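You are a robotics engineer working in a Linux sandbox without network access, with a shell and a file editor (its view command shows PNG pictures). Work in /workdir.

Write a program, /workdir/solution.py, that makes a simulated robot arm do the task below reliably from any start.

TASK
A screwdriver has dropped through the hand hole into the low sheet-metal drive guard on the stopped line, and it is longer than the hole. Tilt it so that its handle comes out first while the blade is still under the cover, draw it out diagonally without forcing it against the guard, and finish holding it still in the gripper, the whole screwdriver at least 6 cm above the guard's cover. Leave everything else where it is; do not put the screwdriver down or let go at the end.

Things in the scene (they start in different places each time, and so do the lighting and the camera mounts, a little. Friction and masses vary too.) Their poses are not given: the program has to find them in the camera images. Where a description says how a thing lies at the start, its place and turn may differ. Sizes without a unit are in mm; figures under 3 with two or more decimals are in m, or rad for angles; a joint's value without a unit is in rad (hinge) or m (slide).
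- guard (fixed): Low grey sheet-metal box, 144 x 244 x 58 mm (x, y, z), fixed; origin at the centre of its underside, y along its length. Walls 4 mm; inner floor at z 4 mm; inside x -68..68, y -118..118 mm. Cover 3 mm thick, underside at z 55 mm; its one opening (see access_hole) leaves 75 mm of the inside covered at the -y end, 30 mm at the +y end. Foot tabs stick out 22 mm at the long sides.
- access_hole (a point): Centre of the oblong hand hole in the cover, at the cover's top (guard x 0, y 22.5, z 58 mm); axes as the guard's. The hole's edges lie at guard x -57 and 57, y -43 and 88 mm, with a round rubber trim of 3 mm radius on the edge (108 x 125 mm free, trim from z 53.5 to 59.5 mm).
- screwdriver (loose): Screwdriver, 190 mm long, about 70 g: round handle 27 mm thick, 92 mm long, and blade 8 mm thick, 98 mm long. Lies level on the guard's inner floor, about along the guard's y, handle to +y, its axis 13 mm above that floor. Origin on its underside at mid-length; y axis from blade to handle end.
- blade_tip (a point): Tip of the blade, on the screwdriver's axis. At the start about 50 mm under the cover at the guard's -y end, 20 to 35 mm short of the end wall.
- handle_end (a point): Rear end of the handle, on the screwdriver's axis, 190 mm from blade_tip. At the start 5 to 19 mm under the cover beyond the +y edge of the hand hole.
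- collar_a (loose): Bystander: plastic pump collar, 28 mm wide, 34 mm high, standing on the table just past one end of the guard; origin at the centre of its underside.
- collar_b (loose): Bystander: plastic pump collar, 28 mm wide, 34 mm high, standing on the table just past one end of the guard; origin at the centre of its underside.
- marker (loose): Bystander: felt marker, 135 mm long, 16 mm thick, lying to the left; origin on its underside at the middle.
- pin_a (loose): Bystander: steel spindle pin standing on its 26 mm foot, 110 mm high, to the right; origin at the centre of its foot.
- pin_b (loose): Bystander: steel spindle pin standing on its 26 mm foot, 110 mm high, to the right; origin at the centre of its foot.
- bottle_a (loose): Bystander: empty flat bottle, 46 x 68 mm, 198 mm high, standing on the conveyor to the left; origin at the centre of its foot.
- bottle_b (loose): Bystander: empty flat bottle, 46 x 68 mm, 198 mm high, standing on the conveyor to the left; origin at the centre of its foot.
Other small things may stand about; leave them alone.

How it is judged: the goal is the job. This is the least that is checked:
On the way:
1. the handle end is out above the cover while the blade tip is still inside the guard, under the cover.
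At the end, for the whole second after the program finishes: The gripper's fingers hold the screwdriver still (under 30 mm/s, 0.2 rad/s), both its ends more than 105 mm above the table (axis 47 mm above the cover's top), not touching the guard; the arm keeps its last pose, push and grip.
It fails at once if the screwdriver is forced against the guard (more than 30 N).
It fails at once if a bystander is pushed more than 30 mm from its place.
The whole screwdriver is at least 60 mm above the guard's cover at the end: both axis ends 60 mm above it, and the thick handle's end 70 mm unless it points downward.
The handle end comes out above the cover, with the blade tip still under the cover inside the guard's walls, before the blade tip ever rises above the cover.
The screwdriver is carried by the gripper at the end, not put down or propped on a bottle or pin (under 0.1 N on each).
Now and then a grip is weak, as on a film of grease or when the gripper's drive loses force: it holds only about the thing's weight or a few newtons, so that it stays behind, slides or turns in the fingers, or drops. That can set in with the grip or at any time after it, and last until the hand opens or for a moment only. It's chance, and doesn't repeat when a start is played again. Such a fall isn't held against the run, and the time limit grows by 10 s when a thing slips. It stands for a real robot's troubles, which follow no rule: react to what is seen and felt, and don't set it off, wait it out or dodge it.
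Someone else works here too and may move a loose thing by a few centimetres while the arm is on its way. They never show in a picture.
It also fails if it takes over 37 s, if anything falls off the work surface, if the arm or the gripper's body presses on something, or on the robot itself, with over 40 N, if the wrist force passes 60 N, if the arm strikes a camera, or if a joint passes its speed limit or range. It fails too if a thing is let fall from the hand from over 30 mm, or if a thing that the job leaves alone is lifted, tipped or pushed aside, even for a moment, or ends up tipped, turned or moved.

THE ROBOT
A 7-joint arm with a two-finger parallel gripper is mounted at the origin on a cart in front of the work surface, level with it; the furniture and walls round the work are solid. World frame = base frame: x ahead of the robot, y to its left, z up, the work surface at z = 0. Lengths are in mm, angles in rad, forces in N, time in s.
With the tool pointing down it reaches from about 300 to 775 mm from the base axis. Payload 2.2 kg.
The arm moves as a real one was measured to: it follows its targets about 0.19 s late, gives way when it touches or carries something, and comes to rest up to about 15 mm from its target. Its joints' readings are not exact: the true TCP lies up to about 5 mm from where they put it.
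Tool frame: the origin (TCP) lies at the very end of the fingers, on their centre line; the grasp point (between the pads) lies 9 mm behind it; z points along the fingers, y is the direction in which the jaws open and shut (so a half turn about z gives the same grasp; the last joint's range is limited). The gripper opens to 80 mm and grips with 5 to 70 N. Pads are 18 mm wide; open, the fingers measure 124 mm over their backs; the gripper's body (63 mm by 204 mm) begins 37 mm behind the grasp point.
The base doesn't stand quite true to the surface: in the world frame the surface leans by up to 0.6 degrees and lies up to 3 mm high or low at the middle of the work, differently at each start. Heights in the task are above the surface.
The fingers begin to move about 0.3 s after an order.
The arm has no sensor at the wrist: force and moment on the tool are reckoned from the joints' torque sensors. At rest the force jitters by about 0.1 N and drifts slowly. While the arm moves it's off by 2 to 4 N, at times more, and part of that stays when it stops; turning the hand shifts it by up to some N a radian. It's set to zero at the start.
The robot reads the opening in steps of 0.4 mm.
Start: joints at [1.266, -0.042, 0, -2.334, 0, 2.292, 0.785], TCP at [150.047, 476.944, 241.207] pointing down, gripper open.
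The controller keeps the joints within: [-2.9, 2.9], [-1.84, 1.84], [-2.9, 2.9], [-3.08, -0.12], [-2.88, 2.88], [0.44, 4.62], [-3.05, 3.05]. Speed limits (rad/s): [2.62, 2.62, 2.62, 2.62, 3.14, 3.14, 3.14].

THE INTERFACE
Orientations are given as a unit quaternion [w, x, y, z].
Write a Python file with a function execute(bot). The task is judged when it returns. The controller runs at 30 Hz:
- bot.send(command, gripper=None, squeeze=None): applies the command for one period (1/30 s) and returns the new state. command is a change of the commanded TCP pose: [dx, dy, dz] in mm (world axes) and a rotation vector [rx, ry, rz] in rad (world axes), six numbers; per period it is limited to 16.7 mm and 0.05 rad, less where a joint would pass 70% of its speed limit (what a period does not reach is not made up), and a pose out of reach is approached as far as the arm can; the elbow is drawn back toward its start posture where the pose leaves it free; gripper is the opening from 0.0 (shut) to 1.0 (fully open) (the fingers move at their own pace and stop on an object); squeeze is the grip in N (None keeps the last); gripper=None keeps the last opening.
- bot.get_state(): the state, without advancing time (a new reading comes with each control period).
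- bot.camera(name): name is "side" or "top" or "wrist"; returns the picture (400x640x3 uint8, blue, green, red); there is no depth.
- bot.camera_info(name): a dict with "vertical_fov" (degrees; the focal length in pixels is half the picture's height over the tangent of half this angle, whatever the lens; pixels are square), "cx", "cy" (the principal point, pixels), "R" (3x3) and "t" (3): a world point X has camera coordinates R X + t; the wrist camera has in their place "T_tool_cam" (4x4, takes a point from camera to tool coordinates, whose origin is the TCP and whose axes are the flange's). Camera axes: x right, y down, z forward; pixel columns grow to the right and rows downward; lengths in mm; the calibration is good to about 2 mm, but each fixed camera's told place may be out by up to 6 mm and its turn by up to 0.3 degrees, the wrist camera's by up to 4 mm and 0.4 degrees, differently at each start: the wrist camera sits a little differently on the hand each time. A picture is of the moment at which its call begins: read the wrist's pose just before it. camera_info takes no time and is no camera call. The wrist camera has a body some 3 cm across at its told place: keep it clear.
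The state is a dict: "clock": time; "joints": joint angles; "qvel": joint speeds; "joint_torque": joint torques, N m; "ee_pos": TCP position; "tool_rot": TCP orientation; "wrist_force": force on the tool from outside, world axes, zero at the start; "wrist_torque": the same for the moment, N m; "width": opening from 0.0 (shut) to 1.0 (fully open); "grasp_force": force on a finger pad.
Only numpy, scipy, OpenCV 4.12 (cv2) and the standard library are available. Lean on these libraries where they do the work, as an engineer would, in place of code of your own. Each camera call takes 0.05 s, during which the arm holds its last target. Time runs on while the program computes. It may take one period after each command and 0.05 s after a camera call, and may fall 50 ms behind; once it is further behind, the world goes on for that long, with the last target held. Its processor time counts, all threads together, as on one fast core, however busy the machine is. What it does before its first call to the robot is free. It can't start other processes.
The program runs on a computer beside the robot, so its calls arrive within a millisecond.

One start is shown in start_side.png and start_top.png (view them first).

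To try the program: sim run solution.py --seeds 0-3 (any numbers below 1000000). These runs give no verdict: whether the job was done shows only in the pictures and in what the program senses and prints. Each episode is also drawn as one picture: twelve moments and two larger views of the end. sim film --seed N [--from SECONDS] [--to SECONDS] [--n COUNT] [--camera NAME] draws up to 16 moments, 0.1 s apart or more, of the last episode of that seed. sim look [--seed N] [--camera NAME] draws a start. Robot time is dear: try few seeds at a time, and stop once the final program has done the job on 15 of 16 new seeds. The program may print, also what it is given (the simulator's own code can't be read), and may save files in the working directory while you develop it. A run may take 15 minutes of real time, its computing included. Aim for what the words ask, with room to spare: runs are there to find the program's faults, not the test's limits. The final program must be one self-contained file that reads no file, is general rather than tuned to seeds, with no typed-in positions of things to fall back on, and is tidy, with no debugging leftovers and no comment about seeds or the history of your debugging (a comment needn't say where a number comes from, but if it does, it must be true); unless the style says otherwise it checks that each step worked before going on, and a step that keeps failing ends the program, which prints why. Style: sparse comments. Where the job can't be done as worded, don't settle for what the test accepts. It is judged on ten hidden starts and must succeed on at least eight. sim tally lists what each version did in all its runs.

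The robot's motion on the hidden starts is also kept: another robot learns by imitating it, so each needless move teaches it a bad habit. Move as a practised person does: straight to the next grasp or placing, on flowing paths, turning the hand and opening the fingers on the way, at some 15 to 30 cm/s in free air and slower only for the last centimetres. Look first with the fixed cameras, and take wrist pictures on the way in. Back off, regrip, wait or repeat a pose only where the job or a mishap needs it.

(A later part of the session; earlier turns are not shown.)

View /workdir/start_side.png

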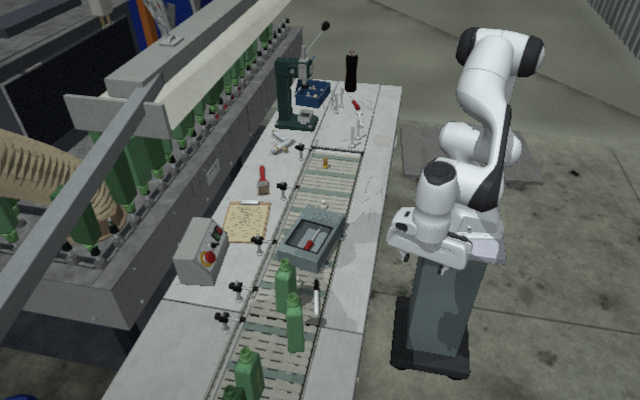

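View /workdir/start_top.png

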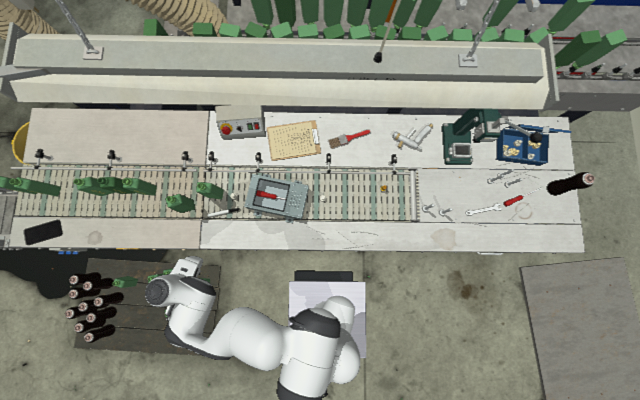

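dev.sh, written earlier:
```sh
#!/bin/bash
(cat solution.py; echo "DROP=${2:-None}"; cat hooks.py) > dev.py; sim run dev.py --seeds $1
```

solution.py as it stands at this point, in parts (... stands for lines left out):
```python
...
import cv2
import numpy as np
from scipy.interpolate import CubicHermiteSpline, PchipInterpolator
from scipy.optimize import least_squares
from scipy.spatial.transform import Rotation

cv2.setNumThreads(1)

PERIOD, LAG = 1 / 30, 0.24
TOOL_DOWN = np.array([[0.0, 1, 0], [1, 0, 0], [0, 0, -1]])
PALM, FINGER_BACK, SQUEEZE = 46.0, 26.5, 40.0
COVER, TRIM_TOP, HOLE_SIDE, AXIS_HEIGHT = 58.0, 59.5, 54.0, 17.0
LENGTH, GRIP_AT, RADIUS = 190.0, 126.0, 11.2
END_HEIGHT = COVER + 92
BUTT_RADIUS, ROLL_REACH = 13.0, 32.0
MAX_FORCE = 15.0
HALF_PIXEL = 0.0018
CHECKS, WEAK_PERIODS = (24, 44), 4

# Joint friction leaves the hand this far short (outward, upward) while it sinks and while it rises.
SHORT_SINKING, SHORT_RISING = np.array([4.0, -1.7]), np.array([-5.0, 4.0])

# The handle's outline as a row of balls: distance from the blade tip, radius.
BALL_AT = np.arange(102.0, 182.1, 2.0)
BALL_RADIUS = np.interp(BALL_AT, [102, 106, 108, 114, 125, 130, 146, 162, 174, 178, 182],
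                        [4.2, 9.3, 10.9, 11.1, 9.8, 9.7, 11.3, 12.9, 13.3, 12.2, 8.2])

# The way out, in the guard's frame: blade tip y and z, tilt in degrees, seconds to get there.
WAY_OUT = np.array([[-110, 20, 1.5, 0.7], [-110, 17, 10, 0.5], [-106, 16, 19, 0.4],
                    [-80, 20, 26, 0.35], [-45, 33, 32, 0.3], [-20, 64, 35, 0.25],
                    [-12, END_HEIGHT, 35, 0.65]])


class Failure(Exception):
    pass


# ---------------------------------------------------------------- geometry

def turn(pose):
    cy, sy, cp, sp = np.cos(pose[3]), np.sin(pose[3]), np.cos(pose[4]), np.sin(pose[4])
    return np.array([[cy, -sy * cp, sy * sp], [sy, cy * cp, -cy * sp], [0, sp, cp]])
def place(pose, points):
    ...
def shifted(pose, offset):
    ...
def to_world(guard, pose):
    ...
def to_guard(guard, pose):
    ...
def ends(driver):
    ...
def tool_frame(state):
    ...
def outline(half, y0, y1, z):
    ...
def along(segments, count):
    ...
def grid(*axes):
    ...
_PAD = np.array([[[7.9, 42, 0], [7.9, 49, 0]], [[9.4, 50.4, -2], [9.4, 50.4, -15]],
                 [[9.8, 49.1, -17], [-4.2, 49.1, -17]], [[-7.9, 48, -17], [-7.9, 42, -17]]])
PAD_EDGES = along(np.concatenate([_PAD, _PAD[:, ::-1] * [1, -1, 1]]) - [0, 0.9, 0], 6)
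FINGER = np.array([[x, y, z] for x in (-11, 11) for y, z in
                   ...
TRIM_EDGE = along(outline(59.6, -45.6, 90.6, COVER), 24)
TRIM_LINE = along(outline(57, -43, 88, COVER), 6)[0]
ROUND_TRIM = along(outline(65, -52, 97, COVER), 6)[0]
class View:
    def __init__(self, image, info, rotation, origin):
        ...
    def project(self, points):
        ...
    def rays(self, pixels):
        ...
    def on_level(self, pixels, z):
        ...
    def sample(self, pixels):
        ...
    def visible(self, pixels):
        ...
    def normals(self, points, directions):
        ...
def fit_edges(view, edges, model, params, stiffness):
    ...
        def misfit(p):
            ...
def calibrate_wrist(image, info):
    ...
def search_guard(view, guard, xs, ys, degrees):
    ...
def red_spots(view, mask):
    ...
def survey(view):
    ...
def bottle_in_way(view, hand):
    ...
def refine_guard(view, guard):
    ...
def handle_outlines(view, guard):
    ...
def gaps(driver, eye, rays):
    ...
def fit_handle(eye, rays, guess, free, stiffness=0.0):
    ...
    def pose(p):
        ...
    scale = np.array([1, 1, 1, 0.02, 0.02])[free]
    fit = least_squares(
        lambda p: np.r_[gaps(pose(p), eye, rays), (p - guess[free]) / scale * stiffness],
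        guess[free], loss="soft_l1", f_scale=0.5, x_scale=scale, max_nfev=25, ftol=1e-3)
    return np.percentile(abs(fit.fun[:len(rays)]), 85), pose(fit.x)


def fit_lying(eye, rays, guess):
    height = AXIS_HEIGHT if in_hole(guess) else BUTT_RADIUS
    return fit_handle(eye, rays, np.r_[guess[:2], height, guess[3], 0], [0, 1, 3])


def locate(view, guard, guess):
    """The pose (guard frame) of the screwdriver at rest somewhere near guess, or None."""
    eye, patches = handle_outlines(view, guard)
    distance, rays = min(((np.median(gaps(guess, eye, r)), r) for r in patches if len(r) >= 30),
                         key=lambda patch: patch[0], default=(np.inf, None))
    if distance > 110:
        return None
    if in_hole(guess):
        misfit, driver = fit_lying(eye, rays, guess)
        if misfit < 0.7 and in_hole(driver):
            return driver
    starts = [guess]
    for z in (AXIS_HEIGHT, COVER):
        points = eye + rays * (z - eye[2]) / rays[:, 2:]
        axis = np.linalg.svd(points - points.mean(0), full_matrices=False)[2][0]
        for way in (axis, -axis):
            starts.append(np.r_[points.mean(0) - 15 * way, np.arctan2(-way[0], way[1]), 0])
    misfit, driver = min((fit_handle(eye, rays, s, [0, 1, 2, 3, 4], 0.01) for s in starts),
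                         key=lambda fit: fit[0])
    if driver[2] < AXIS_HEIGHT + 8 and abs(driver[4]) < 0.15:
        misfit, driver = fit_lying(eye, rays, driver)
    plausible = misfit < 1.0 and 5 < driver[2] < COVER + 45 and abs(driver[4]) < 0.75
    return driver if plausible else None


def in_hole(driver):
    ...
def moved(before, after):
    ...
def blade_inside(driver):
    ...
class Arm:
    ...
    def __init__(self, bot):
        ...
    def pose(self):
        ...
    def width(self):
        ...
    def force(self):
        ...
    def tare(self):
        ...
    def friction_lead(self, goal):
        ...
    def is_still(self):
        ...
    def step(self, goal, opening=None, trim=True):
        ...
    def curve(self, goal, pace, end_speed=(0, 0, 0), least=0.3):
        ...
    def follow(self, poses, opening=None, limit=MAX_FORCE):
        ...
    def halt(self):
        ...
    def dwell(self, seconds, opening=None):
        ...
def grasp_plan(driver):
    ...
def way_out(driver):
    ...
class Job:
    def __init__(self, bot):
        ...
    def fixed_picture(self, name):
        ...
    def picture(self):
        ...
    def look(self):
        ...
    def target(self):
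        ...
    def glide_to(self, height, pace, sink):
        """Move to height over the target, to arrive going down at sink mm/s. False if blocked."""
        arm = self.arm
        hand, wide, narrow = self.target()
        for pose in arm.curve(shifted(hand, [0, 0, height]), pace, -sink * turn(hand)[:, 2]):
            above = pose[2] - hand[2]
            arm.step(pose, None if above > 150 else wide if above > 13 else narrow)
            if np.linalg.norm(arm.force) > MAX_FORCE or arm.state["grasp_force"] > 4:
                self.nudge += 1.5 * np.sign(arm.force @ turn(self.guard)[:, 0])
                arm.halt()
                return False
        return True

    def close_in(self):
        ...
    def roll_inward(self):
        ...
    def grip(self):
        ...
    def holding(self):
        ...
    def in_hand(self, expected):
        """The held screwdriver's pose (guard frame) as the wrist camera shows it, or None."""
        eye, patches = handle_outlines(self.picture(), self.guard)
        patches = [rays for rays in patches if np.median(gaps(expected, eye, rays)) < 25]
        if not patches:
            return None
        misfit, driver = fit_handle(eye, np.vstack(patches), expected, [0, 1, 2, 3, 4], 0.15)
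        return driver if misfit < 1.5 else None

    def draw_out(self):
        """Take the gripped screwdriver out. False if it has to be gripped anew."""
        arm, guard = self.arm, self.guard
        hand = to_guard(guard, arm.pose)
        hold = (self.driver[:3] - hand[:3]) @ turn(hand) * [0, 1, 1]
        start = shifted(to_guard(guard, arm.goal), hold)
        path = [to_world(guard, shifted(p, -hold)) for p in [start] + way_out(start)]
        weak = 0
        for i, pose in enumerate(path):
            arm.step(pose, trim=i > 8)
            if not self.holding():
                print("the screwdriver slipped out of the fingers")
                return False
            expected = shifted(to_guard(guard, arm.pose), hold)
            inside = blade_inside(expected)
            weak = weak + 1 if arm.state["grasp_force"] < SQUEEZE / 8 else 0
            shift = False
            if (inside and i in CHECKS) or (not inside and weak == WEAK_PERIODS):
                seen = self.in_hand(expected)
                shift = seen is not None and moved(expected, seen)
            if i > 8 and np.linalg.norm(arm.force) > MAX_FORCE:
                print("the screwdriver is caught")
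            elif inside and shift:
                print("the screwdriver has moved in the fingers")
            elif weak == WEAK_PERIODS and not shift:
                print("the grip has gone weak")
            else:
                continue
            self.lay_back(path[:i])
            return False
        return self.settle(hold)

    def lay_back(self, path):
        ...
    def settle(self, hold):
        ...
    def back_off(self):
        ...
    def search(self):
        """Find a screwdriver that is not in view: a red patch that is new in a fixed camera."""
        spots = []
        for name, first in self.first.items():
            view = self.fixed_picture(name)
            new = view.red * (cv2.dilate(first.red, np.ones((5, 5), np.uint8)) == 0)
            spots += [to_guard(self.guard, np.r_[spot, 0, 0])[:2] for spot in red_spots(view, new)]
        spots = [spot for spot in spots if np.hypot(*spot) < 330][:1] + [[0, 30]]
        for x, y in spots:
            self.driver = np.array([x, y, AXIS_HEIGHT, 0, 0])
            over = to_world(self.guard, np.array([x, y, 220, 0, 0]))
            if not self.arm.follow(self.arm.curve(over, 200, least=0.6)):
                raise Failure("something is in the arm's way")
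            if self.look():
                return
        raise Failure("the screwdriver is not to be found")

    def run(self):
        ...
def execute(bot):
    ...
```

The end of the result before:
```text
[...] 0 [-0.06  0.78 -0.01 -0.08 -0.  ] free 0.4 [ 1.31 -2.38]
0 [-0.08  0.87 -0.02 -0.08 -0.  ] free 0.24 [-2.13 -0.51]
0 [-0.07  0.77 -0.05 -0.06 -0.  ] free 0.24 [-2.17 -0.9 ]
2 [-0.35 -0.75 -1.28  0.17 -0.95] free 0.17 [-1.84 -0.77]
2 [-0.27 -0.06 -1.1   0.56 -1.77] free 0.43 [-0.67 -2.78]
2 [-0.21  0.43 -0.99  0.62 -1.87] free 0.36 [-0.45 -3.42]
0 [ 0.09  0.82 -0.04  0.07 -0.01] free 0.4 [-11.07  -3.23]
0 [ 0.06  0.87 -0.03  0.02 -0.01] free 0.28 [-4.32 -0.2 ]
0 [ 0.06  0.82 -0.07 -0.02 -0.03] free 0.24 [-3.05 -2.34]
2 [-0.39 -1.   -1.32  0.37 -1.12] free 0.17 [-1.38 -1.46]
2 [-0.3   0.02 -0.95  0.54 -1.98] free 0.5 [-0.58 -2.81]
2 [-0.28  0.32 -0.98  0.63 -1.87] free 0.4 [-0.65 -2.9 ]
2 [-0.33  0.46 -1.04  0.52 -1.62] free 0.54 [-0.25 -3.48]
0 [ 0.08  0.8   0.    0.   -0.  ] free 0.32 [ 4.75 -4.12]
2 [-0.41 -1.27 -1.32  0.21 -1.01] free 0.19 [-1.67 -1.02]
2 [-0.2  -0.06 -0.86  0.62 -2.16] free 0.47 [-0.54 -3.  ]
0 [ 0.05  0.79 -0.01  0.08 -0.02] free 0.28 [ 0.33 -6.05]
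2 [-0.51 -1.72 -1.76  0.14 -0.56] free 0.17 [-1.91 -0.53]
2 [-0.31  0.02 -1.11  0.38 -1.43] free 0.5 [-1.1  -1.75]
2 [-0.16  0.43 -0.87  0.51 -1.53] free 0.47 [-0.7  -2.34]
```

```bash
cd /workdir; python3 - <<'E'
s=open('solution.py').read()
def rep(a,b):
    global s
    assert s.count(a)==1,a
    s=s.replace(a,b)
def cut(a,b,new=''):
    global s
    i=s.index(a); j=s.index(b,i); s=s[:i]+new+s[j:]
cut("BALL_AT =","# The way out","""BALL_AT = np.linspace(108, 177, 36)
BALL_RADIUS = np.interp(BALL_AT, [108, 115, 126, 131, 147, 163, 173],
                        [10.9, 11.1, 9.7, 9.8, 11.5, 13.1, 13.6])

""")
cut("WAY_OUT =","\n\nclass Failure","""WAY_OUT = np.array([[-110, 20, 1.5, 0.7], [-110, 17, 10, 0.5], [-106, 16, 19, 0.4],
                    [-80, 20, 26, 0.35], [-48, 29, 36, 0.35], [-22, 58, 45, 0.32],
                    [-20, END_HEIGHT, 53, 0.65]])
""")
rep("END_HEIGHT = COVER + 92","END_HEIGHT = COVER + 88")
rep("BUTT_RADIUS, ROLL_REACH = 13.0, 32.0","ROLL_REACH = 32.0")
cut("def fit_lying","def locate",'''def fit_level(eye, rays, guess):
    if in_hole(guess):
        return fit_handle(eye, rays, np.r_[guess[:2], AXIS_HEIGHT, guess[3], 0], [0, 1, 3])
    return fit_handle(eye, rays, np.r_[guess[:4], 0], [0, 1, 2, 3])


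''')
s=s.replace("fit_lying","fit_level")
rep("""    if driver[2] < AXIS_HEIGHT + 8 and abs(driver[4]) < 0.15:
        misfit, driver = fit_level(eye, rays, driver)
    plausible = misfit < 1.0 and 5 <""","""    if abs(driver[4]) < 0.2:
        level = fit_level(eye, rays, driver)
        if level[0] < misfit + 0.3:
            misfit, driver = level
    plausible = misfit < 1.1 and 3 <""")
rep("""            over = to_world(self.guard, np.array([x, y, 220, 0, 0]))
""","""            over = np.r_[place(self.guard, [x, y, 220]), self.arm.goal[3], 0]
""")
rep("""                self.nudge += 1.5""","""                if np.hypot(*self.driver[:2]) > 100:
                    raise Failure("there is no room for the hand where the screwdriver lies")
                self.nudge += 1.5""")
open('solution.py','w').write(s)
E
./dev.sh 17-17 3.0 | cut -c1-175;  ./dev.sh 14-14 2.85 | cut -c1-175; ./dev.sh 16-16 3.45 | cut -c1-175
```

```text
seed 17: ran (16.28 s)
  peaks (forces smoothed over 0.04 s; joint_speed as a share of its limit): {'wrist_N': 4.58, 'joint_speed': 0.41}
  printed:
    3.08 look True hand [-23.59  50.66 195.92  -0.81   0.46] g [ 422.79 -176.68    0.1    -0.11    0.  ] d [-7.59 34.59 17.    1.2   0.  ] cpu 0.027
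    3.63 look True hand [-10.87  34.95 119.2    0.35   0.08] g [ 423.58 -173.26    0.61   -0.1     0.  ] d [-7.4  34.95 17.    1.4   0.  ] cpu 0.018
    4.15 look True hand [-7.86 31.75 61.28  1.31 -0.35] g [ 424.3  -171.85    1.12   -0.1     0.  ] d [-7.04 35.8  17.    1.62  0.  ] cpu 0.018
    4.97 close_in True hand [-6.81 34.86 17.55  1.45 -0.05] w 35.3 gf 0.0 F [-0.48  0.78 -0.94]
    5.47 grip True hand [-5.41 34.91 13.24  1.65  0.27] w 22.2 gf 40.0 F [-4.01  0.18  2.84]
    6.30 in_hand  hand [-4.67 15.92 16.68  0.15  0.57] diff [-0.3  -0.46 -0.97  0.57 -0.92] ends [1.49 2.25] cpu 0.010
    7.02 in_hand  hand [-1.91 10.71 36.34 -0.24 10.52] diff [-0.13  0.35 -0.43  0.69 -1.15] ends [2.48 2.  ] cpu 0.008
    the screwdriver slipped out of the fingers
    8.63 draw_out False hand [  1.46  63.92 180.45   1.22  48.32] 
    10.10 back_off None hand [ 13.82  58.87 183.98   0.79   3.89] 
    10.10 look True hand [ 15.28  63.28 183.97   1.08   3.89] g [ 422.08 -175.97    1.13   -0.11    0.  ] d [ 5.74 66.6  64.22  2.5  22.75] cpu 0.058
    10.78 look True hand [  1.    38.89 153.14   1.28  15.32] g [ 422.18 -174.48    1.17   -0.1     0.  ] d [ 5.67 66.25 64.25  2.2  21.64] cpu 0.036
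    11.30 look True hand [  5.87  48.24 102.09   2.22  22.69] g [ 422.66 -173.77    2.32   -0.1     0.  ] d [ 5.7  65.97 63.57  2.62 22.26] cpu 0.035
    12.12 close_in True hand [ 5.84 66.45 62.13  2.47 22.21] w 45.9 gf 0.0 F [ 0.6  -0.06  0.56]
    12.72 grip True hand [ 5.36 68.21 58.57  2.58 22.25] w 22.6 gf 40.0 F [-1.12 -1.05  0.65]
    13.55 in_hand  hand [-3.06 74.49 93.82  0.89 32.91] diff [ 0.05  0.6   0.47  0.63 -0.25] ends [1.57 0.94] cpu 0.012
    14.93 in_hand  hand [  0.39  59.4  242.05   1.65  51.62] diff [-0.06  0.48  0.73  0.33  1.09] ends [2.51 1.58] cpu 0.012
    14.93 settle True hand [  0.39  59.4  242.05   1.65  51.62] w 22.6 gf 40.0 F [ 0.26  1.71 -3.29]
    14.93 draw_out True hand [  0.39  59.4  242.05   1.65  51.62] 
    holding the screwdriver above the guard
    saved 23
seed 17 drawn, picture: /workdir/pics/film_29_17.png
1 run
seed 14: ran (15.48 s)
  peaks (forces smoothed over 0.04 s; joint_speed as a share of its limit): {'wrist_N': 2.65, 'joint_speed': 0.38}
  printed:
    2.55 look True hand [ -6.35  57.09 194.11  -0.61   0.13] g [455.97 -22.85   2.03   0.29   0.  ] d [ 2.08 35.68 17.    2.45  0.  ] cpu 0.028
    3.10 look True hand [  0.07  38.24 117.97   1.46  -0.09] g [456.41 -19.8    2.18   0.29   0.  ] d [ 1.99 36.1  17.    2.53  0.  ] cpu 0.015
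    3.62 look True hand [ 0.59 34.41 63.5   2.46 -0.19] g [456.94 -18.48   1.8    0.29   0.  ] d [ 2.22 36.7  17.    2.77  0.  ] cpu 0.015
    4.43 close_in True hand [ 2.02 36.18 17.99  2.64 -0.01] w 36.3 gf 0.0 F [-0.21 -0.22  0.61]
    4.93 grip True hand [ 3.64 36.46 13.3   2.56  0.38] w 22.6 gf 40.0 F [-0.38 -0.6   0.65]
    5.77 in_hand  hand [-0.73 16.45 16.31  0.44  0.74] diff [-0.19 -0.54 -0.84  0.88 -2.15] ends [4.29 3.49] cpu 0.010
    6.48 in_hand  hand [-3.75 12.18 37.42 -0.24 10.49] diff [ 0.06  0.4  -0.13  1.13 -2.47] ends [5.81 3.2 ] cpu 0.009
    the screwdriver slipped out of the fingers
    7.93 draw_out False hand [  0.74  66.65 150.3    0.14  45.12] 
    9.33 back_off None hand [ 13.69  57.79 163.34   0.91   4.02] 
    9.33 look True hand [ 15.42  60.94 162.19   0.99   4.02] g [456.1  -22.     2.95   0.29   0.  ] d [ 4.26 68.12 63.11  0.42 22.48] cpu 0.052
    10.02 look True hand [ -0.82  41.2  147.13  -0.17  15.16] g [455.42 -21.35   2.75   0.29   0.  ] d [ 4.53 68.01 65.44 -0.09 23.42] cpu 0.038
    10.53 look True hand [  2.44  50.91 103.9    0.04  23.57] g [455.95 -20.88   2.52   0.29   0.  ] d [ 4.57 68.   65.51  0.24 23.43] cpu 0.031
    11.35 close_in True hand [ 4.39 68.35 64.26  0.15 23.57] w 45.9 gf 0.0 F [ 1.13 -1.07  0.15]
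    11.95 grip True hand [ 4.73 69.94 60.86  0.27 23.54] w 22.6 gf 40.0 F [ 0.46 -1.25 -0.59]
    12.78 in_hand  hand [-2.02 75.36 97.81 -0.09 34.26] diff [ 0.04  0.72 -0.66  0.67 -0.98] ends [1.76 2.14] cpu 0.011
    14.13 in_hand  hand [  0.77  58.97 241.95   1.6   51.68] diff [ 0.18  0.15 -0.08  1.43 -1.98] ends [4.73 2.52] cpu 0.009
    14.13 settle True hand [  0.77  58.97 241.95   1.6   51.68] w 22.6 gf 40.0 F [ 2.31  0.25 -1.84]
    14.13 draw_out True hand [  0.77  58.97 241.95   1.6   51.68] 
    holding the screwdriver above the guard
    saved 24
seed 14 drawn, picture: /workdir/pics/film_30_14.png
1 run
seed 16: ran (16.55 s)
  peaks (forces smoothed over 0.04 s; joint_speed as a share of its limit): {'wrist_N': 3.33, 'joint_speed': 0.37}
  printed:
    2.42 look True hand [-17.73  37.74 190.4   -0.43   0.02] g [464.2   43.05   5.46  -0.12   0.  ] d [ 1.19 30.33 17.    4.1   0.  ] cpu 0.025
    2.93 look True hand [ -2.91  29.78 118.75   2.58  -0.2 ] g [464.03  45.69   5.27  -0.12   0.  ] d [ 1.   30.7  17.    4.15  0.  ] cpu 0.015
    3.45 look True hand [ 0.89 28.48 63.42  4.23 -0.27] g [464.26  47.24   4.79  -0.12   0.  ] d [ 0.93 31.01 17.    4.14  0.  ] cpu 0.013
    4.27 close_in True hand [ 1.03 30.62 18.08  4.11 -0.04] w 36.3 gf 0.0 F [-0.27 -0.97 -2.02]
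    4.77 grip True hand [ 2.25 31.93 13.61  3.91  0.43] w 22.6 gf 40.0 F [-1.98 -2.62 -2.17]
    5.60 in_hand  hand [-1.9  16.68 16.24  0.95  0.93] diff [-0.45 -0.57 -1.72  0.58 -1.22] ends [1.38 3.33] cpu 0.007
    6.32 in_hand  hand [ 2.25 12.96 36.08 -0.33 10.91] diff [ 0.01  0.9  -0.1   1.24 -2.74] ends [6.42 3.68] cpu 0.009
    the screwdriver slipped out of the fingers
    8.60 settle False hand [  3.11  57.05 246.68   1.74  51.99] w 30.3 gf 0.0 F [-1.11  2.37 -7.1 ]
    8.60 draw_out False hand [  3.11  57.05 246.68   1.74  51.99] 
    10.10 back_off None hand [ -1.24  57.46 250.98   0.42   3.44] 
    10.10 look True hand [ -1.5   63.94 249.89   0.69   3.44] g [463.47  40.8    5.87  -0.12   0.  ] d [ 9.16 41.47 53.63  2.49 17.29] cpu 0.041
    11.05 look True hand [ 12.44  20.05 148.78   1.54  14.  ] g [463.46  44.72   5.55  -0.12   0.  ] d [ 9.15 41.94 55.33  2.54 18.14] cpu 0.035
    11.57 look True hand [ 8.04 24.26 94.8   2.19 17.46] g [464.04  46.37   5.33  -0.12   0.  ] d [ 9.21 41.84 55.75  2.49 18.68] cpu 0.031
    12.38 close_in True hand [ 8.95 42.82 53.87  2.5  18.43] w 45.9 gf 0.0 F [0.29 1.07 1.92]
    12.98 grip True hand [10.21 45.63 50.28  2.62 18.56] w 22.6 gf 40.0 F [ 0.05  0.47 -0.01]
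    13.82 in_hand  hand [ 2.63 53.74 82.41  0.18 31.59] diff [ 0.12  0.87  1.01  0.98 -0.49] ends [2.78 1.51] cpu 0.010
    15.20 in_hand  hand [ -0.03  59.37 242.86   1.5   51.87] diff [ 0.12  0.15  1.58  1.52 -0.56] ends [3.32 1.64] cpu 0.009
    15.20 settle True hand [ -0.03  59.37 242.86   1.5   51.87] w 22.6 gf 40.0 F [ 1.14  3.12 -3.35]
    15.20 draw_out True hand [ -0.03  59.37 242.86   1.5   51.87] 
    holding the screwdriver above the guard
    saved 25
seed 16 drawn, picture: /workdir/pics/film_31_16.png
1 run
```

```bash
cd /workdir; python3 - <<'E'
s=open('solution.py').read()
def rep(a,b):
    global s
    assert s.count(a)==1,a
    s=s.replace(a,b)
rep("> 0.09","> 0.11")
rep("[0, 1, 2, 3, 4], 0.15)","[0, 1, 2, 3, 4], 0.25)")
rep("shift = seen is not None and moved(expected, seen)","shift = seen is None or moved(expected, seen)")
i=s.index("PERIOD, LAG"); j=s.index("# Joint friction")
s=s[:i]+'''PERIOD, LAG = 1 / 30, 0.24
TOOL_DOWN = np.array([[0.0, 1, 0], [1, 0, 0], [0, 0, -1]])
PALM, FINGER_BACK = 46.0, 26.5  # the finger's length and its thickness at the root
COVER, TRIM_TOP, HOLE_SIDE, AXIS_HEIGHT = 58.0, 59.5, 54.0, 17.0
LENGTH, GRIP_AT, RADIUS = 190.0, 126.0, 11.2  # the radius is the handle's where it is gripped
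END_HEIGHT = COVER + 88
ROLL_REACH = 32.0  # how far from the hole's middle the shut fingers can reach the handle
SQUEEZE, MAX_FORCE = 40.0, 15.0
CHECKS, WEAK_PERIODS = (24, 44), 4  # periods of the way out at which a picture checks the grip
HALF_PIXEL = 0.0018  # rad

'''+s[j:]
rep("CHECKS, WEAK_PERIODS = (24, 44), 4  # periods of the way out at which a picture checks the grip","CHECKS = (24, 44)  # periods of the way out at which a picture checks the grip\nWEAK_PERIODS = 4")
open('solution.py','w').write(s)
E
sed -n '1,50p;270,640p' solution.py
```

```text
"""Draw the screwdriver out of the drive guard, handle first.

A pose is (x, y, z, yaw, pitch). For the guard it is its origin, for the hand the TCP, and for
the screwdriver the place on its axis where it is gripped; +y runs from blade to handle.
"""
import cv2
import numpy as np
from scipy.interpolate import CubicHermiteSpline, PchipInterpolator
from scipy.optimize import least_squares
from scipy.spatial.transform import Rotation

cv2.setNumThreads(1)

PERIOD, LAG = 1 / 30, 0.24
TOOL_DOWN = np.array([[0.0, 1, 0], [1, 0, 0], [0, 0, -1]])
PALM, FINGER_BACK = 46.0, 26.5  # the finger's length and its thickness at the root
COVER, TRIM_TOP, HOLE_SIDE, AXIS_HEIGHT = 58.0, 59.5, 54.0, 17.0
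LENGTH, GRIP_AT, RADIUS = 190.0, 126.0, 11.2  # the radius is the handle's where it is gripped
END_HEIGHT = COVER + 88
ROLL_REACH = 32.0  # how far from the hole's middle the shut fingers can reach the handle
SQUEEZE, MAX_FORCE = 40.0, 15.0
CHECKS = (24, 44)  # periods of the way out at which a picture checks the grip
WEAK_PERIODS = 4
HALF_PIXEL = 0.0018  # rad

# Joint friction leaves the hand this far short (outward, upward) while it sinks and while it rises.
SHORT_SINKING, SHORT_RISING = np.array([4.0, -1.7]), np.array([-5.0, 4.0])

# The handle's outline as a row of balls: distance from the blade tip, radius.
BALL_AT = np.linspace(108, 177, 36)
BALL_RADIUS = np.interp(BALL_AT, [108, 115, 126, 131, 147, 163, 173],
                        [10.9, 11.1, 9.7, 9.8, 11.5, 13.1, 13.6])

# The way out, in the guard's frame: blade tip y and z, tilt in degrees, seconds to get there.
WAY_OUT = np.array([[-110, 20, 1.5, 0.7], [-110, 17, 10, 0.5], [-106, 16, 19, 0.4],
                    [-80, 20, 26, 0.35], [-48, 29, 36, 0.35], [-22, 58, 45, 0.32],
                    [-20, END_HEIGHT, 53, 0.65]])


class Failure(Exception):
    pass


# ---------------------------------------------------------------- geometry

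def turn(pose):
    cy, sy, cp, sp = np.cos(pose[3]), np.sin(pose[3]), np.cos(pose[4]), np.sin(pose[4])
    return np.array([[cy, -sy * cp, sy * sp], [sy, cy * cp, -cy * sp], [0, sp, cp]])


def locate(view, guard, guess):
    """The pose (guard frame) of the screwdriver at rest somewhere near guess, or None."""
    eye, patches = handle_outlines(view, guard)
    distance, rays = min(((np.median(gaps(guess, eye, r)), r) for r in patches if len(r) >= 30),
                         key=lambda patch: patch[0], default=(np.inf, None))
    if distance > 110:
        return None
    if in_hole(guess):
        misfit, driver = fit_level(eye, rays, guess)
        if misfit < 0.7 and in_hole(driver):
            return driver
    starts = [guess]
    for z in (AXIS_HEIGHT, COVER):
        points = eye + rays * (z - eye[2]) / rays[:, 2:]
        axis = np.linalg.svd(points - points.mean(0), full_matrices=False)[2][0]
        for way in (axis, -axis):
            starts.append(np.r_[points.mean(0) - 15 * way, np.arctan2(-way[0], way[1]), 0])
    misfit, driver = min((fit_handle(eye, rays, s, [0, 1, 2, 3, 4], 0.01) for s in starts),
                         key=lambda fit: fit[0])
    if abs(driver[4]) < 0.2:
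        level = fit_level(eye, rays, driver)
        if level[0] < misfit + 0.3:
            misfit, driver = level
    plausible = misfit < 1.1 and 3 < driver[2] < COVER + 45 and abs(driver[4]) < 0.75
    return driver if plausible else None


def in_hole(driver):
    return abs(driver[0]) < 68 and abs(driver[1]) < 118 and driver[2] < COVER - 20


def moved(before, after):
    return np.linalg.norm(after[:3] - before[:3]) > 6.5 or abs(after[4] - before[4]) > 0.11


def blade_inside(driver):
    x, y, z = ends(driver)[0]
    return abs(x) < 72 and abs(y) < 124 and z < COVER - 3


# ---------------------------------------------------------------- motion

class Arm:
    """Follows a stream of poses, leading the joints' friction and trimming out the error left."""

    def __init__(self, bot):
        self.bot, self.state = bot, bot.get_state()
        self.sent = tool_frame(self.state)
        self.goal = np.zeros(5)
        self.goal = self.pose
        self.speed, self.trim, self.error = np.zeros((3, 5))
        self.rising = 0.4
        self.trail = [(self.state["clock"], self.goal, self.goal)]
        self.unloaded = np.zeros(3)

    @property
    def pose(self):
        position, rotation = tool_frame(self.state)
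        x, y, z = rotation[:, 0]
        yaw = self.goal[3] + (np.arctan2(-x, y) - self.goal[3] + np.pi) % (2 * np.pi) - np.pi
        return np.r_[position, yaw, np.arcsin(z)]

    @property
    def width(self):
        return 80 * self.state["width"]

    @property
    def force(self):
        return self.state["wrist_force"] - self.unloaded

    def tare(self):
        self.unloaded = np.array(self.state["wrist_force"])

    def friction_lead(self, goal):
        self.rising = np.clip(self.rising + (goal[2] - self.goal[2]) / 4, 0, 1)
        outward, up = SHORT_SINKING + self.rising * (SHORT_RISING - SHORT_SINKING)
        return np.r_[outward * goal[:2] / np.hypot(*goal[:2]), up, 0, 0]

    def is_still(self):
        (then, _, before), (now, _, after) = self.trail[-4], self.trail[-1]
        speed = (after - before) / (now - then)
        return np.linalg.norm(speed[:3]) < 18 and np.linalg.norm(speed[3:]) < 0.08

    def step(self, goal, opening=None, trim=True):
        aim = goal + self.friction_lead(goal) + self.trim + 0.5 * self.error
        self.speed, self.goal = (goal - self.goal) / PERIOD, goal
        position, rotation = self.sent
        move = aim[:3] - position
        move *= min(1, 16 / (np.linalg.norm(move) + 1e-9))
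        spin = Rotation.from_matrix(turn(aim) @ TOOL_DOWN @ rotation.T).as_rotvec()
        spin *= min(1, 0.045 / (np.linalg.norm(spin) + 1e-9))
        self.sent = position + move, Rotation.from_rotvec(spin).as_matrix() @ rotation
        self.state = self.bot.send(np.r_[move, spin], squeeze=SQUEEZE,
                                   gripper=None if opening is None else opening / 80)
        self.trail = self.trail[-15:] + [(self.state["clock"], goal, self.pose)]
        times, goals, poses = map(np.array, zip(*self.trail))
        due = np.array([np.interp(times[-1] - LAG, times, g) for g in goals.T])
        pace = ((goal - due) / LAG / [60, 60, 60, 0.3, 0.3]) ** 2
        error = (due - poses[-1]) / (1 + pace + 0.1 * pace.sum())
        self.error += 0.4 * (error * trim - self.error)
        if trim:
            limit = np.array([20, 20, 20, 0.1, 0.1])
            self.trim = np.clip(self.trim + 2.2 * PERIOD * error, -limit, limit)

    def curve(self, goal, pace, end_speed=(0, 0, 0), least=0.3):
        """Poses that lead smoothly from the present motion to goal at about pace mm/s."""
        change = goal - self.goal
        seconds = max(np.linalg.norm(change[:3]) / pace, np.linalg.norm(change[3:]) / 0.62, least)
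        count = round(seconds / PERIOD)
        spline = CubicHermiteSpline([0, count * PERIOD], [self.goal, goal],
                                    [self.speed, np.r_[end_speed, 0, 0]])
        return spline(np.arange(1, count + 1) * PERIOD)

    def follow(self, poses, opening=None, limit=MAX_FORCE):
        """False if something was in the way."""
        for pose in poses:
            self.step(pose, opening)
            if np.linalg.norm(self.force) > limit:
                self.halt()
                return False
        return True

    def halt(self):
        self.goal, self.speed = self.pose, np.zeros(5)

    def dwell(self, seconds, opening=None):
        for _ in range(round(seconds / PERIOD)):
            self.step(self.goal, opening, trim=False)


# ---------------------------------------------------------------- the job

def grasp_plan(driver):
    """Hand pose (guard frame) for the grasp, and the openings above and beside the handle.

    The fingers thicken toward the palm, so near the hole's side they must narrow as they go down,
    easing the handle inward. None if even that leaves no room.
    """
    tilt = abs(driver[4])
    palm_room = driver[2] + PALM * np.cos(tilt) - 25 * np.sin(tilt) - TRIM_TOP + 1
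    palm = (tuple(driver[:2]), (210, 70), np.degrees(driver[3]))
    over_guard = cv2.rotatedRectangleIntersection(palm, ((0, 0), (144, 244), 0))[0]
    hand = shifted(driver, [0, 0, -min(palm_room, 7) if over_guard else -7])
    if not in_hole(driver):
        return hand, 46.0, 46.0
    cos, sin = abs(np.cos(driver[3])), abs(np.sin(driver[3]))
    room = (HOLE_SIDE - abs(driver[0]) - 10 * sin) / max(cos, 0.1) - FINGER_BACK - RADIUS
    if room < -0.5:
        return None
    outer, inner = min(room - 3, 7), 7.0
    extra = np.clip(4 - outer, 0, 4)
    hand = shifted(hand, [np.sign(driver[0]) * (outer - inner) / 2, 0, 0])
    opening = 2 * RADIUS + outer + inner
    return hand, opening + 2 * extra, opening


def way_out(driver):
    """Screwdriver poses (guard frame), one per period, from where it lies to the final hold."""
    tip, butt = ends(driver)
    if blade_inside(driver):
        steps = WAY_OUT
        if butt[2] > COVER:
            steps = WAY_OUT[np.r_[WAY_OUT[:-1, 0] > tip[1] + 10, True]]
        knots = [[0, y, z, 0, max(np.radians(tilt), driver[4])] for y, z, tilt, _ in steps]
        seconds = steps[:, 3].copy()
        seconds[0] = max(0.7, np.linalg.norm(knots[0][:3] - tip) / 50, abs(driver[3]) / 0.4)
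    else:
        rise = END_HEIGHT - min(tip[2], butt[2] - 10)
        free = tip - turn(driver)[:, 1] * max(butt[1] - 74, 0) * in_hole(driver)
        knots = [np.r_[free + [0, 0, z], driver[3:]] for z in (8, rise)]
        seconds = [0.25 + np.linalg.norm(free - tip) / 60, 0.2 + rise / 200]
    times = np.r_[0, np.cumsum(seconds)]
    knots = np.vstack([np.r_[tip, driver[3:]], knots])
    spline = PchipInterpolator(np.r_[-1, times, times[-1] + 1], np.vstack([knots[0], knots, knots[-1]]))
    return [shifted(p, [0, GRIP_AT, 0]) for p in spline(np.arange(1, times[-1] / PERIOD + 1) * PERIOD)]


class Job:
    def __init__(self, bot):
        self.bot, self.arm = bot, Arm(bot)
        self.first = {name: self.fixed_picture(name) for name in ("top", "side")}
        found = survey(self.first["top"]) or survey(self.first["side"])
        if not found:
            raise Failure("no guard with a screwdriver in it is to be seen")
        self.guard, self.driver = found
        self.info = bot.camera_info("wrist")
        self.mount = calibrate_wrist(bot.camera("wrist"), self.info)
        self.guard_known = False
        self.nudge = 0.0

    def fixed_picture(self, name):
        info = self.bot.camera_info(name)
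        rotation = np.array(info["R"]).T
        return View(self.bot.camera(name), info, rotation, -rotation @ info["t"])

    def picture(self):
        position, rotation = tool_frame(self.arm.state)
        view = View(self.bot.camera("wrist"), self.info, rotation @ self.mount[:3, :3],
                    position + rotation @ self.mount[:3, 3])
        for side in (-1, 1):
            corners = (FINGER + [0, self.arm.width / 2, 0]) * [1, side, 1]
            pixels = view.project(position + corners @ rotation.T).astype(np.int32)
            cv2.fillConvexPoly(view.hidden, cv2.convexHull(pixels), 1)
        return view

    def look(self):
        """Update both poses from a wrist picture. False if the screwdriver was not made out."""
        view = self.picture()
        guard = self.guard
        if not self.guard_known:
            span = np.arange(-24, 25, 1.5)
            guard = search_guard(view, guard, span, span, np.arange(-4, 5, 2))[1]
        guard = refine_guard(view, guard)
        if guard is not None:
            self.guard, self.guard_known = guard, True
        driver = locate(view, self.guard, self.driver) if self.guard_known else None
        if driver is not None:
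            x, y = place(self.guard, driver[:3])[:2]
            least_yaw = np.arctan2(y, x) - 1.25 * np.pi - self.guard[3]  # the last joint's range
            driver[3] = least_yaw + (driver[3] - least_yaw) % (2 * np.pi)
            self.driver = driver
        return driver is not None

    def target(self):
        """World pose and openings for the next contact: the grasp, or else the rolling stroke."""
        plan = grasp_plan(self.driver)
        if plan is None:
            x = np.sign(self.driver[0]) * min(abs(self.driver[0]) + 7, ROLL_REACH)
            plan = shifted(self.driver, [x - self.driver[0], 10, RADIUS]), 0.0, 0.0
        return to_world(self.guard, plan[0] + [self.nudge, 0, 0, 0, 0]), *plan[1:]

    def glide_to(self, height, pace, sink):
        """Move to height over the target, to arrive going down at sink mm/s. False if blocked."""
        arm = self.arm
        hand, wide, narrow = self.target()
        for pose in arm.curve(shifted(hand, [0, 0, height]), pace, -sink * turn(hand)[:, 2]):
            above = pose[2] - hand[2]
            arm.step(pose, None if above > 150 else wide if above > 13 else narrow)
            if np.linalg.norm(arm.force) > MAX_FORCE or arm.state["grasp_force"] > 4:
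                if np.hypot(*self.driver[:2]) > 100:
                    raise Failure("there is no room for the hand where the screwdriver lies")
                self.nudge += 1.5 * np.sign(arm.force @ turn(self.guard)[:, 0])
                arm.halt()
                return False
        return True

    def close_in(self):
        """Come down on the handle, correcting from pictures on the way. False if that went wrong."""
        hand = self.target()[0]
        if np.hypot(*self.driver[:2]) > 100 and bottle_in_way(self.first["top"], hand):
            raise Failure("the screwdriver lies too close to a bottle")
        if np.hypot(*(hand - self.arm.goal)[:2]) > 50 or abs(hand[3] - self.arm.goal[3]) > 0.7:
            if not (self.glide_to(190, 200, 0) and self.look()):
                return False
            self.arm.tare()
        if self.arm.goal[2] - hand[2] > 100:
            if not (self.glide_to(75, 150, 120) and self.look()):
                return False
            self.arm.tare()
        for sink in (60, 0, 0, 0):
            aimed = self.target()[1]
            if not self.glide_to(32, 90, sink):
                return False
            self.look()
            hand, opening, _ = self.target()
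            aside, ahead, _ = (self.arm.pose[:3] - hand[:3]) @ turn(hand)
            if abs(aside) < 3.5 and abs(ahead) < 8 and abs(opening - aimed) < 8:
                break
        return self.glide_to(0, 42, 0)

    def roll_inward(self):
        """Roll a handle that lies too near the hole's side inward under the shut fingertips."""
        arm = self.arm
        x = self.driver[0]
        stroke = 2 * (9 + abs(to_guard(self.guard, arm.goal)[0]) - abs(x))
        pressed = shifted(arm.goal, [0, 0, -3])
        for goal, pace in ((pressed, 30), (shifted(pressed, [-np.sign(x) * stroke, 0, 0]), 40)):
            for pose in arm.curve(goal, pace):
                arm.step(pose, trim=False)
        arm.dwell(LAG)
        self.driver[0] -= np.sign(x) * stroke / 2

    def grip(self):
        arm = self.arm
        for _ in range(24):
            arm.dwell(PERIOD, 0)
            if arm.state["grasp_force"] > SQUEEZE / 2:
                break
        return self.holding()

    def holding(self):
        return 17 < self.arm.width < 30

    def in_hand(self, expected):
        """The held screwdriver's pose (guard frame) as the wrist camera shows it, or None."""
        eye, patches = handle_outlines(self.picture(), self.guard)
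        patches = [rays for rays in patches if np.median(gaps(expected, eye, rays)) < 25]
        if not patches:
            return None
        misfit, driver = fit_handle(eye, np.vstack(patches), expected, [0, 1, 2, 3, 4], 0.25)
        return driver if misfit < 1.5 else None

    def draw_out(self):
        """Take the gripped screwdriver out. False if it has to be gripped anew."""
        arm, guard = self.arm, self.guard
        hand = to_guard(guard, arm.pose)
        hold = (self.driver[:3] - hand[:3]) @ turn(hand) * [0, 1, 1]
        start = shifted(to_guard(guard, arm.goal), hold)
        path = [to_world(guard, shifted(p, -hold)) for p in [start] + way_out(start)]
        weak = 0
        for i, pose in enumerate(path):
            arm.step(pose, trim=i > 8)
            if not self.holding():
                print("the screwdriver slipped out of the fingers")
                return False
            expected = shifted(to_guard(guard, arm.pose), hold)
            inside = blade_inside(expected)
            weak = weak + 1 if arm.state["grasp_force"] < SQUEEZE / 8 else 0
            shift = False
            if (inside and i in CHECKS) or (not inside and weak == WEAK_PERIODS):
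                seen = self.in_hand(expected)
                shift = seen is None or moved(expected, seen)
            if i > 8 and np.linalg.norm(arm.force) > MAX_FORCE:
                print("the screwdriver is caught")
            elif inside and shift:
                print("the screwdriver has moved in the fingers")
            elif weak == WEAK_PERIODS and not shift:
                print("the grip has gone weak")
            else:
                continue
            self.lay_back(path[:i])
            return False
        return self.settle(hold)

    def lay_back(self, path):
        arm = self.arm
        for i, pose in enumerate(path[::-1] + path[:1] * 7):
            arm.step(pose, trim=False)
            if not self.holding() or (i > 15 and np.linalg.norm(arm.force) > MAX_FORCE):
                arm.halt()
                break

    def settle(self, hold):
        """Check that the screwdriver hangs still and high enough; lift it further if it has sagged."""
        arm, droop = self.arm, 0.0
        for _ in range(10):
            arm.dwell(0.4)
            if not self.holding():
                print("the screwdriver slipped out of the fingers")
                return False
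            hand = to_guard(self.guard, arm.pose)
            expected = shifted(hand, hold) + [0, 0, 0, 0, droop]
            seen = self.in_hand(expected)
            if seen is None:
                continue
            hold, droop = (seen[:3] - hand[:3]) @ turn(hand), seen[4] - hand[4]
            lack = END_HEIGHT - ends(seen)[:, 2].min()
            if lack > 15:
                arm.follow(arm.curve(arm.goal + [0, 0, lack, 0, 0], 150, least=0.5))
            elif not moved(expected, seen) and arm.is_still():
                return True
        raise Failure("the screwdriver is not seen at rest in the fingers")

    def back_off(self):
        """Open the fingers and rise just far enough to see the screwdriver again."""
        arm = self.arm
        if self.holding():
            arm.dwell(0.45, arm.width + 8)
        hand = to_guard(self.guard, arm.pose)
        if in_hole(hand):
            over = np.r_[np.clip(self.driver[0], -8, 8), hand[1], 60, 0, 0]
```

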